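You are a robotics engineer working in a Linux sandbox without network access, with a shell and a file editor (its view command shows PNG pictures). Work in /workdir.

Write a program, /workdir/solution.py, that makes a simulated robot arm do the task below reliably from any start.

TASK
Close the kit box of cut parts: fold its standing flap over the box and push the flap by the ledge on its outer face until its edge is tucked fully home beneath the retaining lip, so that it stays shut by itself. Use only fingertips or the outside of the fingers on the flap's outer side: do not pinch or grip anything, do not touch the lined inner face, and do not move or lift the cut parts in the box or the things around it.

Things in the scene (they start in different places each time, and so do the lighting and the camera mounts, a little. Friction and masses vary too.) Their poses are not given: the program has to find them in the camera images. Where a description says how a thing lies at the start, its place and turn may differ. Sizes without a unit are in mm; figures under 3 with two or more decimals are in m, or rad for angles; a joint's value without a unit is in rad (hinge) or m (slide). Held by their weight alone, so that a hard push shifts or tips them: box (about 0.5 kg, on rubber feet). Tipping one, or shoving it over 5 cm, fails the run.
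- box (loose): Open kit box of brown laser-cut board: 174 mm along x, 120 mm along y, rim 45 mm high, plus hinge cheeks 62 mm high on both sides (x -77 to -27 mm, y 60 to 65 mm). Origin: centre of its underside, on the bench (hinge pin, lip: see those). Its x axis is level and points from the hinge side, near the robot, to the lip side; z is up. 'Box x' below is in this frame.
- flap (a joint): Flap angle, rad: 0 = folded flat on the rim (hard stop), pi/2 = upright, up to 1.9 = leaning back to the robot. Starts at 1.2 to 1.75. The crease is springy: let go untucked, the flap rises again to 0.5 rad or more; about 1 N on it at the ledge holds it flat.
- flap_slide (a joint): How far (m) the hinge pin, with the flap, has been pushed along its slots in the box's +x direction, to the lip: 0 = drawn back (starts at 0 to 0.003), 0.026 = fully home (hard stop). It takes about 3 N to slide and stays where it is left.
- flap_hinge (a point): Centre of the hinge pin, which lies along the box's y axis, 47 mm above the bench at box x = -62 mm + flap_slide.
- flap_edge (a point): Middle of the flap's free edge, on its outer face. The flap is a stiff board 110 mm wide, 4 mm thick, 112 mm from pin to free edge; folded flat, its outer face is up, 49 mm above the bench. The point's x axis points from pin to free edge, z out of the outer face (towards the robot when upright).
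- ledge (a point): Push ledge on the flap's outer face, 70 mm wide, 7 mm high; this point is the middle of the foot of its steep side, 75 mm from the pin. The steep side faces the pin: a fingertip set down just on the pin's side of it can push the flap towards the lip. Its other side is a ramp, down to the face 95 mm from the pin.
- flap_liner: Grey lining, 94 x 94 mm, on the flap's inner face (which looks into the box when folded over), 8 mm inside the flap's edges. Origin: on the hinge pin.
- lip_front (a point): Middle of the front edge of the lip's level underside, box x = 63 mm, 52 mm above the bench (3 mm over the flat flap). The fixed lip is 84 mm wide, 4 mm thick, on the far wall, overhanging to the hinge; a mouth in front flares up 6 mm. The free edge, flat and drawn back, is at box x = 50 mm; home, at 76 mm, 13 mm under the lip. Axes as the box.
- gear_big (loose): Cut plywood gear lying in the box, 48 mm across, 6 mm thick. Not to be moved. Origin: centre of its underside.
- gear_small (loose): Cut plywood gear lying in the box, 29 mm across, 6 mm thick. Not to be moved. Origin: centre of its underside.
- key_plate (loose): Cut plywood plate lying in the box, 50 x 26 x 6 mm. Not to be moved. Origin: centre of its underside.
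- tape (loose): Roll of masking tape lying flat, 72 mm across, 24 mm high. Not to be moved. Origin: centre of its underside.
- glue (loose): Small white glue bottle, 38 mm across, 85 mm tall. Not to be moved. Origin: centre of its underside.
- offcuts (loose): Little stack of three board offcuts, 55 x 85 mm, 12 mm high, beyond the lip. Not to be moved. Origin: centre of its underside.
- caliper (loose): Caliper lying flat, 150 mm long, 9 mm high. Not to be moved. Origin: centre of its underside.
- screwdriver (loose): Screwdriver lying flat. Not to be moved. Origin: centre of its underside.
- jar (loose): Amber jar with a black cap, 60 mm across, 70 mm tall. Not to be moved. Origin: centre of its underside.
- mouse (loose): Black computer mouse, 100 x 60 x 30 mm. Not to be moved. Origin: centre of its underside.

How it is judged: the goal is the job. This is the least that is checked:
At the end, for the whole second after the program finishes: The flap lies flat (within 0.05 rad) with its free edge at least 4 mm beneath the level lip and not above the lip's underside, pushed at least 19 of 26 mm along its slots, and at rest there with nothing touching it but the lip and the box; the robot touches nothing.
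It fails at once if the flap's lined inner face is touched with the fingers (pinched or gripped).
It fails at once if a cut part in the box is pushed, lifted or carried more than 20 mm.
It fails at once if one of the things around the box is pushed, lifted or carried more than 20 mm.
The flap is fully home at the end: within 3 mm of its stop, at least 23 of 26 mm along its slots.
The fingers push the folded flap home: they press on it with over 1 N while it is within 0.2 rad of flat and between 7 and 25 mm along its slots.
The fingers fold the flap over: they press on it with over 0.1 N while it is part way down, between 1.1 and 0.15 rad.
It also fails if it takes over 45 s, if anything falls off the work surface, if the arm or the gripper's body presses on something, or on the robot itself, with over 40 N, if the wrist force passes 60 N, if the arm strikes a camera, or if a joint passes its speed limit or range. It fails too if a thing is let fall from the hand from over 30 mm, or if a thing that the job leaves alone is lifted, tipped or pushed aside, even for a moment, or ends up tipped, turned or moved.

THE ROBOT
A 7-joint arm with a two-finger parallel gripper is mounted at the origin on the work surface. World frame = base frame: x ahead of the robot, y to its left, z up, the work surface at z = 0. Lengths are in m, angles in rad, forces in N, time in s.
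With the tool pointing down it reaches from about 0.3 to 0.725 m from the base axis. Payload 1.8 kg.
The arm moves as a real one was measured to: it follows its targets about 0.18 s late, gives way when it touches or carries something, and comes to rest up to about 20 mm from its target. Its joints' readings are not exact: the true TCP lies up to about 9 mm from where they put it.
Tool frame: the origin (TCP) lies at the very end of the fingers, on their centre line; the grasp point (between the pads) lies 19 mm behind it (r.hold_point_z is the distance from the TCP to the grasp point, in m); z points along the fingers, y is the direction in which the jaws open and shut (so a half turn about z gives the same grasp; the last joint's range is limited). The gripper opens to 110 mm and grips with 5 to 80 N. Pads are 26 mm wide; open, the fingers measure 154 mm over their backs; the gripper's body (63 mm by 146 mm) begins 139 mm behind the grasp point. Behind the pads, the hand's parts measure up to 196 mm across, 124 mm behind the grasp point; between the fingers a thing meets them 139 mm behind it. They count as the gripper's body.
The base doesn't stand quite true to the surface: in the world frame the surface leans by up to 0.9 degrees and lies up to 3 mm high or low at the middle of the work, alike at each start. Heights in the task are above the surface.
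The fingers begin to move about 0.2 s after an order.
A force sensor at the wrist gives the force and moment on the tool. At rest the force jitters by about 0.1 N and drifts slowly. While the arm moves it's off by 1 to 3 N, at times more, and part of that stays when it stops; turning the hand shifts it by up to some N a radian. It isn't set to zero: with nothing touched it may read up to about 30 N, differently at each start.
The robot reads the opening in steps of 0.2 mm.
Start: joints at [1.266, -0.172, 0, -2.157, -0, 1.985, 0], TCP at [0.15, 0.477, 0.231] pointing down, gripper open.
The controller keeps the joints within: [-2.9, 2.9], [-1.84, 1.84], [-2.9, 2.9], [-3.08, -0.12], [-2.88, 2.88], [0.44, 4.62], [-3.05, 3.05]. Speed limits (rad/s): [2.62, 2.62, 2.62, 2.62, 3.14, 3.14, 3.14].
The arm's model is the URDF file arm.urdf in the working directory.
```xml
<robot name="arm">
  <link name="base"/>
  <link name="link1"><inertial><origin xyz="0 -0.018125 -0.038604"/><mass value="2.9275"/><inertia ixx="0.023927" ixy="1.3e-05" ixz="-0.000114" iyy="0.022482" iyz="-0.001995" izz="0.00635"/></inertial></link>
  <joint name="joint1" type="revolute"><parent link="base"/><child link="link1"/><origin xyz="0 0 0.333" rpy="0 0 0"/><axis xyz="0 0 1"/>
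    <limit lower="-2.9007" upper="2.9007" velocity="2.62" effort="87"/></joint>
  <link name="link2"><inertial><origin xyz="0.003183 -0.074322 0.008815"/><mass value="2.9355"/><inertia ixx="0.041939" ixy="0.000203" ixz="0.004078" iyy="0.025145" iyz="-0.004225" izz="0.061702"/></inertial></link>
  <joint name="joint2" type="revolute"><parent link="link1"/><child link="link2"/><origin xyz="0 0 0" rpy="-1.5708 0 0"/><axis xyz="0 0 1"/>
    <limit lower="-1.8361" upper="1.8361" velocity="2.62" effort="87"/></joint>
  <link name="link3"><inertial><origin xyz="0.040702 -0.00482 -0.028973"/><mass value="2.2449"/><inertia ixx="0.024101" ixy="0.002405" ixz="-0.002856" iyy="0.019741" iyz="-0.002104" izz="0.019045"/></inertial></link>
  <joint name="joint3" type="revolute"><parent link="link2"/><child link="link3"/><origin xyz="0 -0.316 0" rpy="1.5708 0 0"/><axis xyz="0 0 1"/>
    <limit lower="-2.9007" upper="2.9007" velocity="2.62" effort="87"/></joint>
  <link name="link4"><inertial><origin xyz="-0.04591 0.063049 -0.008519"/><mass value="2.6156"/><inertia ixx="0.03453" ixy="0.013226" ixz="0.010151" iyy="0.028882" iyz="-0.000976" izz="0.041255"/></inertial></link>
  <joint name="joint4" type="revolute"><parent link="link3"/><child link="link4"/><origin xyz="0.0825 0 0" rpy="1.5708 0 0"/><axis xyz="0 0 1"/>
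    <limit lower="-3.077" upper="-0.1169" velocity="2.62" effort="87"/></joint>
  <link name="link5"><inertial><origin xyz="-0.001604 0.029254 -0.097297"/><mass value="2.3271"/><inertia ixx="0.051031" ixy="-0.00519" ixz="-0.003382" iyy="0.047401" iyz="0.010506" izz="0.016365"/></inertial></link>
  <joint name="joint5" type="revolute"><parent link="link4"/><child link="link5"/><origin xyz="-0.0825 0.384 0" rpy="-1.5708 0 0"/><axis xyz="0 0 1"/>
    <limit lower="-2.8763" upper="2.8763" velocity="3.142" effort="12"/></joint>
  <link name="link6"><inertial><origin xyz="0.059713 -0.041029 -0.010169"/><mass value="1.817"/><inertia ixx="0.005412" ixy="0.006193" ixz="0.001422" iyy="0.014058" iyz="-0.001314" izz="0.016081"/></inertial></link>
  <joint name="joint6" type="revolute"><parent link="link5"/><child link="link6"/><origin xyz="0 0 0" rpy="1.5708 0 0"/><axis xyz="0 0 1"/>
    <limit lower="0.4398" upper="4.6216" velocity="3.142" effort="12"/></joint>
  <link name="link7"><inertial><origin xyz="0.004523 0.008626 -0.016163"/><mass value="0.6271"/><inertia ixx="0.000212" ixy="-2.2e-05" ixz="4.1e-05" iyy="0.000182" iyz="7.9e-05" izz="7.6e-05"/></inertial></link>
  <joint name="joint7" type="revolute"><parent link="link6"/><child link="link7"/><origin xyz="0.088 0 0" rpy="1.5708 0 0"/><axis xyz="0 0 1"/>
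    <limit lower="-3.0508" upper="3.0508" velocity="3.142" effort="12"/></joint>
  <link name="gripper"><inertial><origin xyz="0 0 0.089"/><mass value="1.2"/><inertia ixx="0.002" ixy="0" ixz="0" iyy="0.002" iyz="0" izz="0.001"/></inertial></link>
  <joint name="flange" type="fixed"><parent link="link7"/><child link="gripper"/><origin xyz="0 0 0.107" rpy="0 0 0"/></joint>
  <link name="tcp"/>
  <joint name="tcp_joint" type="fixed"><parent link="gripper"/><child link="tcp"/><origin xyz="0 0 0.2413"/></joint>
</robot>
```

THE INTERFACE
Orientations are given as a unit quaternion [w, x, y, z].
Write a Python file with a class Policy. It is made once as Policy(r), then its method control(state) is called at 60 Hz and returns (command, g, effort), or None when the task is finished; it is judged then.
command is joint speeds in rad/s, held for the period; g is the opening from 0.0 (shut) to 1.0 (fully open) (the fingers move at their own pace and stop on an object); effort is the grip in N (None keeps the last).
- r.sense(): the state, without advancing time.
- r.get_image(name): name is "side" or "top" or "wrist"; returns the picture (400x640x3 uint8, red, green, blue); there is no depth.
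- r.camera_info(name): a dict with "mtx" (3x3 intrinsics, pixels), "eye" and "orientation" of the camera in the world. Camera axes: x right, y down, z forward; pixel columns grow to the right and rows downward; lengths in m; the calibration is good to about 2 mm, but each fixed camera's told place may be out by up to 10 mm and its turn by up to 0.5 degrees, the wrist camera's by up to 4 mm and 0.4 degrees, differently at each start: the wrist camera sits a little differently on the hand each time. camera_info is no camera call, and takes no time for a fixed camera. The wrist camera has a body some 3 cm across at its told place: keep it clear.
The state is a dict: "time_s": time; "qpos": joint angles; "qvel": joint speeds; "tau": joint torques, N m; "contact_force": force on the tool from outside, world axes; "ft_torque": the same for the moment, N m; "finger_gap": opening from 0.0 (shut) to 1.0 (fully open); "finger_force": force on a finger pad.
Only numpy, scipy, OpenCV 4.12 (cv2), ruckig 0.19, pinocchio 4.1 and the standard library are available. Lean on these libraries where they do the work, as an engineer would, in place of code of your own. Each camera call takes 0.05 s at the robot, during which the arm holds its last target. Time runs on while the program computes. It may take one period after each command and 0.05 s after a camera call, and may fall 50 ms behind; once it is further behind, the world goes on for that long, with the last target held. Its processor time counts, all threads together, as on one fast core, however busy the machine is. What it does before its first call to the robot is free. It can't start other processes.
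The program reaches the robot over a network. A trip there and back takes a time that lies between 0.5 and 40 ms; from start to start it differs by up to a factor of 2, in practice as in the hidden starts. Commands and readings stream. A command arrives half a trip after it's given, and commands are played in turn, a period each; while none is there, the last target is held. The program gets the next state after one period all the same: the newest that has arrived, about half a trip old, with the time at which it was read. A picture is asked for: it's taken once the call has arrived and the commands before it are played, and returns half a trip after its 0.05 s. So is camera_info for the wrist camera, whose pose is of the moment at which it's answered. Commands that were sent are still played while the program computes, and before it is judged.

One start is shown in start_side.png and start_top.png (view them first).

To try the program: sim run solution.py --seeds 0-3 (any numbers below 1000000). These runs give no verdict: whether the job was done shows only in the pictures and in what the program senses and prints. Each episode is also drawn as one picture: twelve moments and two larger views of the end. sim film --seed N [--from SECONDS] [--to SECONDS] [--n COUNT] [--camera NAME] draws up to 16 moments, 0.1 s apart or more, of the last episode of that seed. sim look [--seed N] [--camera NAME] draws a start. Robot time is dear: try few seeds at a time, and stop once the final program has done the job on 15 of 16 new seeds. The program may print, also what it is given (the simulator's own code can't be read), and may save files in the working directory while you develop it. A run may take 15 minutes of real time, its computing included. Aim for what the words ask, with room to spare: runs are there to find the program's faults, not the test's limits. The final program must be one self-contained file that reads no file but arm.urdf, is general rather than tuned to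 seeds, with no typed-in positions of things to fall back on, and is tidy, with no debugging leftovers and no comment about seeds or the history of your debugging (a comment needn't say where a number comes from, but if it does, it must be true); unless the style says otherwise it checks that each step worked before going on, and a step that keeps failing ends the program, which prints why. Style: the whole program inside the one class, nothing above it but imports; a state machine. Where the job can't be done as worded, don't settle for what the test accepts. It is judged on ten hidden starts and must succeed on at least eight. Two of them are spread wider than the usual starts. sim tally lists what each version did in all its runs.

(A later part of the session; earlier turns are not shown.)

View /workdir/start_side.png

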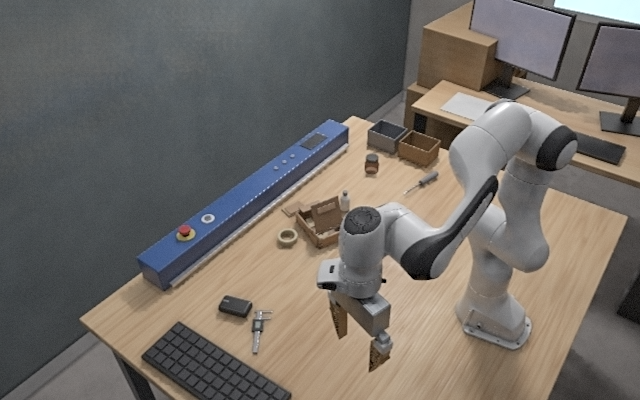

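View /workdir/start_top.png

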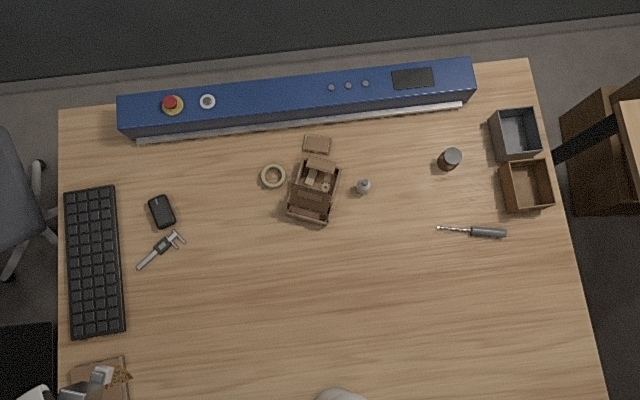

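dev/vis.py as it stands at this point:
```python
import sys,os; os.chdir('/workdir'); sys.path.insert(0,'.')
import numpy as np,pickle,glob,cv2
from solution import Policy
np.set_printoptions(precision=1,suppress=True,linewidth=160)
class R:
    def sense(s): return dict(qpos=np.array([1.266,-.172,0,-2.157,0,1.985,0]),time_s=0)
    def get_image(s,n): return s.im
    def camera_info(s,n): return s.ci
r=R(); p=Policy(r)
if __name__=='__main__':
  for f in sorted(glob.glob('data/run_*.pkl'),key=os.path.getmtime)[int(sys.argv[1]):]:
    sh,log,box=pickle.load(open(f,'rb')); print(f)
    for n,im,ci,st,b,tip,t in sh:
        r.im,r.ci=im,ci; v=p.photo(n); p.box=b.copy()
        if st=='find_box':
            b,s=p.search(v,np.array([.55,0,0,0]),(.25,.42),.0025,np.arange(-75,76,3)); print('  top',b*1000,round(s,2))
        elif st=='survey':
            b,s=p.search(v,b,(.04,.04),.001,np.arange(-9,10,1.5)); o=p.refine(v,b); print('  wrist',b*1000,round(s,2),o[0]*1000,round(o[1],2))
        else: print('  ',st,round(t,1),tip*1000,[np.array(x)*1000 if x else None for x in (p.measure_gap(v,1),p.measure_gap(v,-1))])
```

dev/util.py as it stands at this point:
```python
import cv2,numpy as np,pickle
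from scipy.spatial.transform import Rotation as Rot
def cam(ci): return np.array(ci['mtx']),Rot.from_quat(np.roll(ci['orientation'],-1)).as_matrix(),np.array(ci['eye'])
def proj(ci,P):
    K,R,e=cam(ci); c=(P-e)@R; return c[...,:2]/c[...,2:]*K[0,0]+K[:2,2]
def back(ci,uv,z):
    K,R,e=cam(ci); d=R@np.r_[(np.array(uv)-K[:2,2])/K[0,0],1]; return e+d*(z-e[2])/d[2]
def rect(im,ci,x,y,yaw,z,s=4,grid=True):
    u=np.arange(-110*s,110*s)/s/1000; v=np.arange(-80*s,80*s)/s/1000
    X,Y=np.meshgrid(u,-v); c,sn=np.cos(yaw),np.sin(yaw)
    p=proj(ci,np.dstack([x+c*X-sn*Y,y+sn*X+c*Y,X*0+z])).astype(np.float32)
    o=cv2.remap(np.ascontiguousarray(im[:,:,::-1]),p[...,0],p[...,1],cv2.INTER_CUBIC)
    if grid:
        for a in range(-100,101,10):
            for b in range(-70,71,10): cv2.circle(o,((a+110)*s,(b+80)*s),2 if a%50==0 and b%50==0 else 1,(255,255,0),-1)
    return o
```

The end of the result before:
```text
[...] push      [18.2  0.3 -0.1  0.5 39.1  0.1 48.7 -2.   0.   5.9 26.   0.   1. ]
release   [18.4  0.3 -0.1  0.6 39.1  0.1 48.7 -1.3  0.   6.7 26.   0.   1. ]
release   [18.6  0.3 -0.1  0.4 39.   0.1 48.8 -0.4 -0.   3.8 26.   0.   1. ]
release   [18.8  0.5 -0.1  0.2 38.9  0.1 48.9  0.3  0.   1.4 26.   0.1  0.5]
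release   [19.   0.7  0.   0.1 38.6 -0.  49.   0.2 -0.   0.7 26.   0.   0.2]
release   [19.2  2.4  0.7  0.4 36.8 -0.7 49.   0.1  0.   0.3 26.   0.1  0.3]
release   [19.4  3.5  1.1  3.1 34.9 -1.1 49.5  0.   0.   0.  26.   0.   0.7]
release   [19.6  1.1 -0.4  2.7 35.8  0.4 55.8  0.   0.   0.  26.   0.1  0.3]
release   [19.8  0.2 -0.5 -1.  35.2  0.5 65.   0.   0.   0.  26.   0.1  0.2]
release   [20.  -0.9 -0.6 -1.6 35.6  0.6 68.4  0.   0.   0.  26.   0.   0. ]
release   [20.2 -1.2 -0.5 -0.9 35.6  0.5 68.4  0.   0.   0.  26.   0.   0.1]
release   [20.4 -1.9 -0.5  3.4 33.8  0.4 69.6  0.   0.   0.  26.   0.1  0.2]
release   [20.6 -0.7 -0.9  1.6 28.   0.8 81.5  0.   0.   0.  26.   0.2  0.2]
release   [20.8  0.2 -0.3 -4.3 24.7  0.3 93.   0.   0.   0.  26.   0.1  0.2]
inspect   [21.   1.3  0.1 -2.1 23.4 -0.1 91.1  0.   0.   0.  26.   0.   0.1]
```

```bash
cd /workdir; cat > dev/d.py <<'E'
from vis import *
from util import rect
sh,log,box=pickle.load(open('data/run_2248810.pkl','rb')); o=[]
for n,im,ci,st,b,tip,t in sh[4:7]:
    r.im,r.ci=im,ci; v=p.photo(n); v['shade']=cv2.cvtColor(im,cv2.COLOR_RGB2GRAY).astype(np.float32); print(st,(v['eye']-b[:3])@p.turn(b[3])*1000)
    xs=np.arange(46,64,1) if st=='flatten' else np.arange(76,94,1)
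    for X in (xs,)+((np.arange(72,90),) if st=='flatten' else ()):
      print(X)
      for side in (1,-1):
        pts=np.dstack(np.broadcast_arrays(X[:,None]/1000,side*np.linspace(.046,.052,7),.047)); print(p.shade(v,p.to_world(b,pts)).mean(1).astype(int))
    o.append(rect(im,ci,b[0],b[1],b[3],b[2]+.047,8)[100:-100,880:])
cv2.imwrite('pics/m.png',np.hstack(o[:2]))
E
cd dev; python3 d.py
```

View /workdir/pics/m.png

```text
flatten [ 60.9  11.  268.7]
[46 47 48 49 50 51 52 53 54 55 56 57 58 59 60 61 62 63]
[127 127 128 128 130 116  79  36  36  39  44  44  41  39  40  39  39  35]
[84 84 84 84 86 84 60 39 41 42 45 45 48 48 48 47 47 48]
[72 73 74 75 76 77 78 79 80 81 82 83 84 85 86 87 88 89]
[ 32  17  18  17  14  13  62 110 115 113 113 114 111  98  94  95  99 108]
[38 26 20 16 15 13 17 39 78 80 79 79 77 76 81 78 76 79]
push [105.8  10.9 268.1]
[76 77 78 79 80 81 82 83 84 85 86 87 88 89 90 91 92 93]
[114 115 114 115 114  99  71  23   5  24  88 119 116 116 116 114  98  85]
[72 72 72 73 74 69 41 18  5  4 37 68 73 74 75 76 77 79]
release [-27.   11.1 350.1]
[76 77 78 79 80 81 82 83 84 85 86 87 88 89 90 91 92 93]
[102 102 103 100 100 100 101 103 103  90  53  31  59  75  85  88  89  90]
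[ 99 100  99  97  97  98  99 101 103  88  40  37  63  72  77  83  81  75]
```

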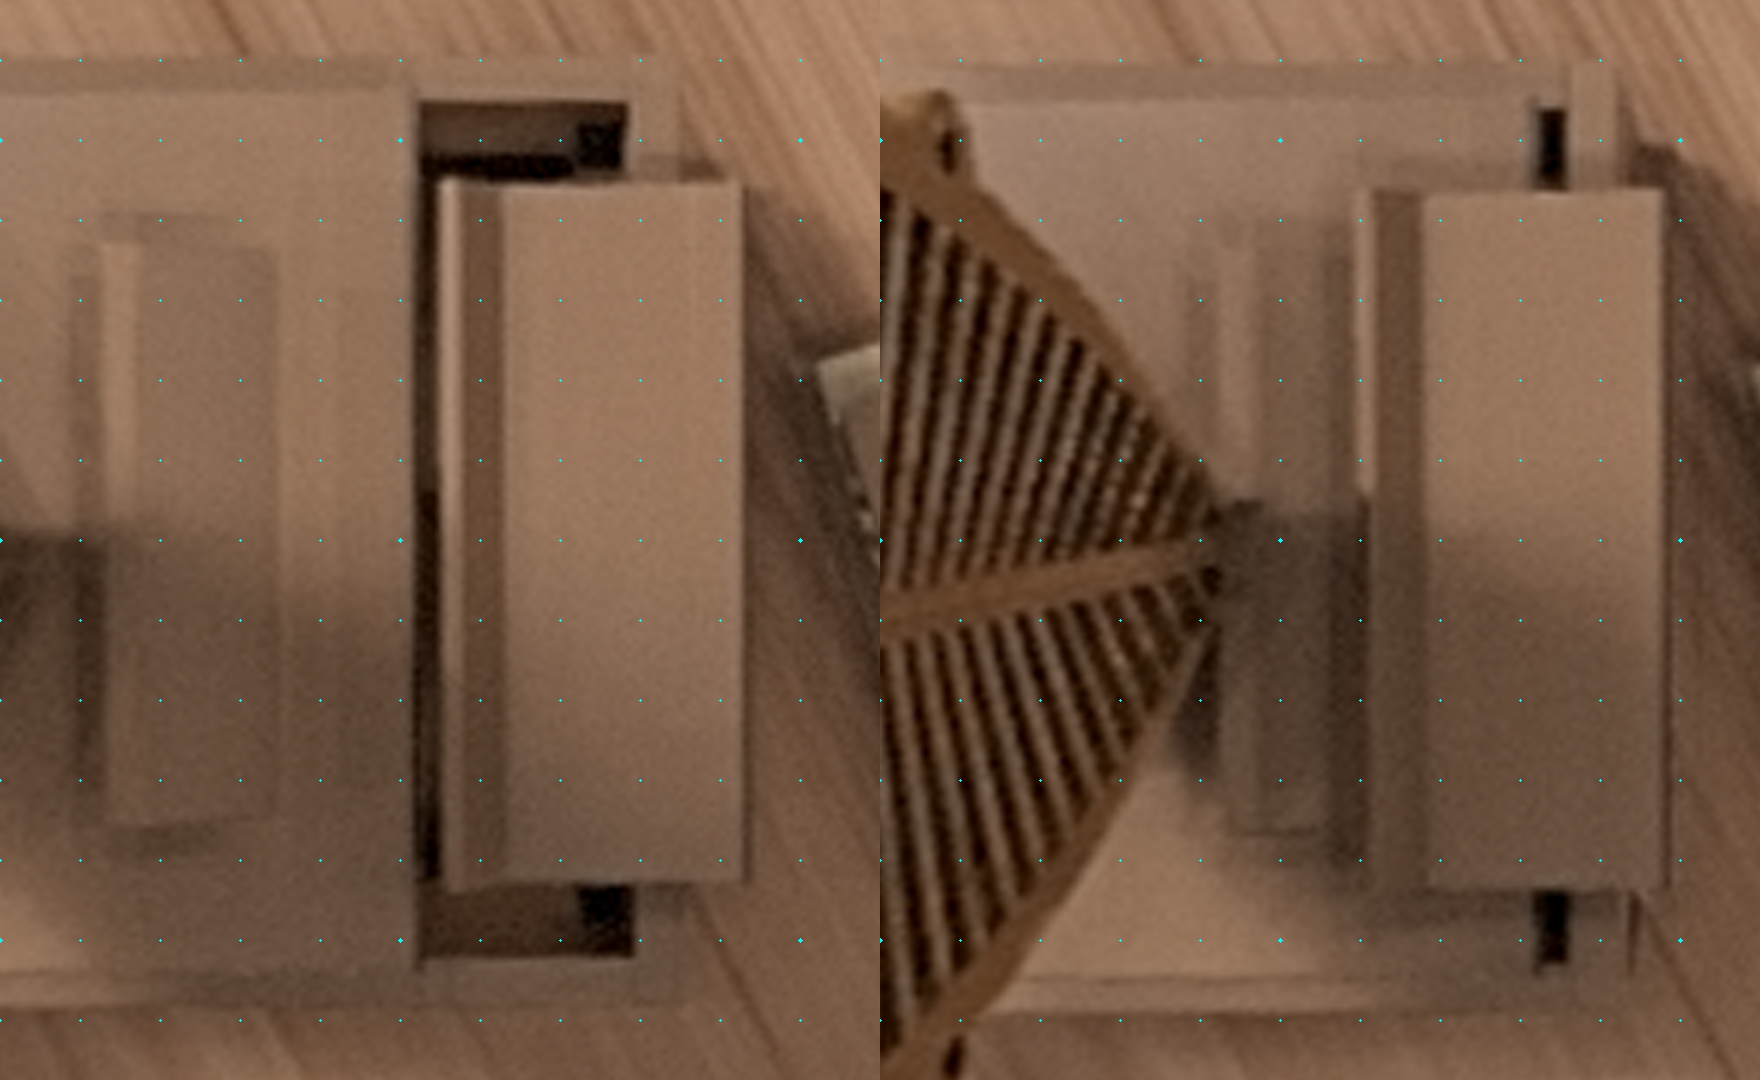

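```bash
cd /workdir; cat > dev/d.py <<'E'
from vis import *
from util import rect
sh,log,box=pickle.load(open('data/run_2248810.pkl','rb')); o=[]
for i in (1,2,6,7):
    n,im,ci,st,b,tip,t=sh[i]; print(st,(ci['eye']-b[:3])@p.turn(b[3])*1000)
    o.append(rect(im,ci,b[0],b[1],b[3],b[2]+.0447,8)[100:-100,160:740])
cv2.imwrite('pics/m.png',np.hstack(o))
E
cd dev; python3 d.py
```

View /workdir/pics/m.png

```text
survey [-29.5  14.6 437.5]
approach [-56.3  11.2 338.8]
release [-27.   11.1 350.1]
release [-53.7  10.8 351.4]
```

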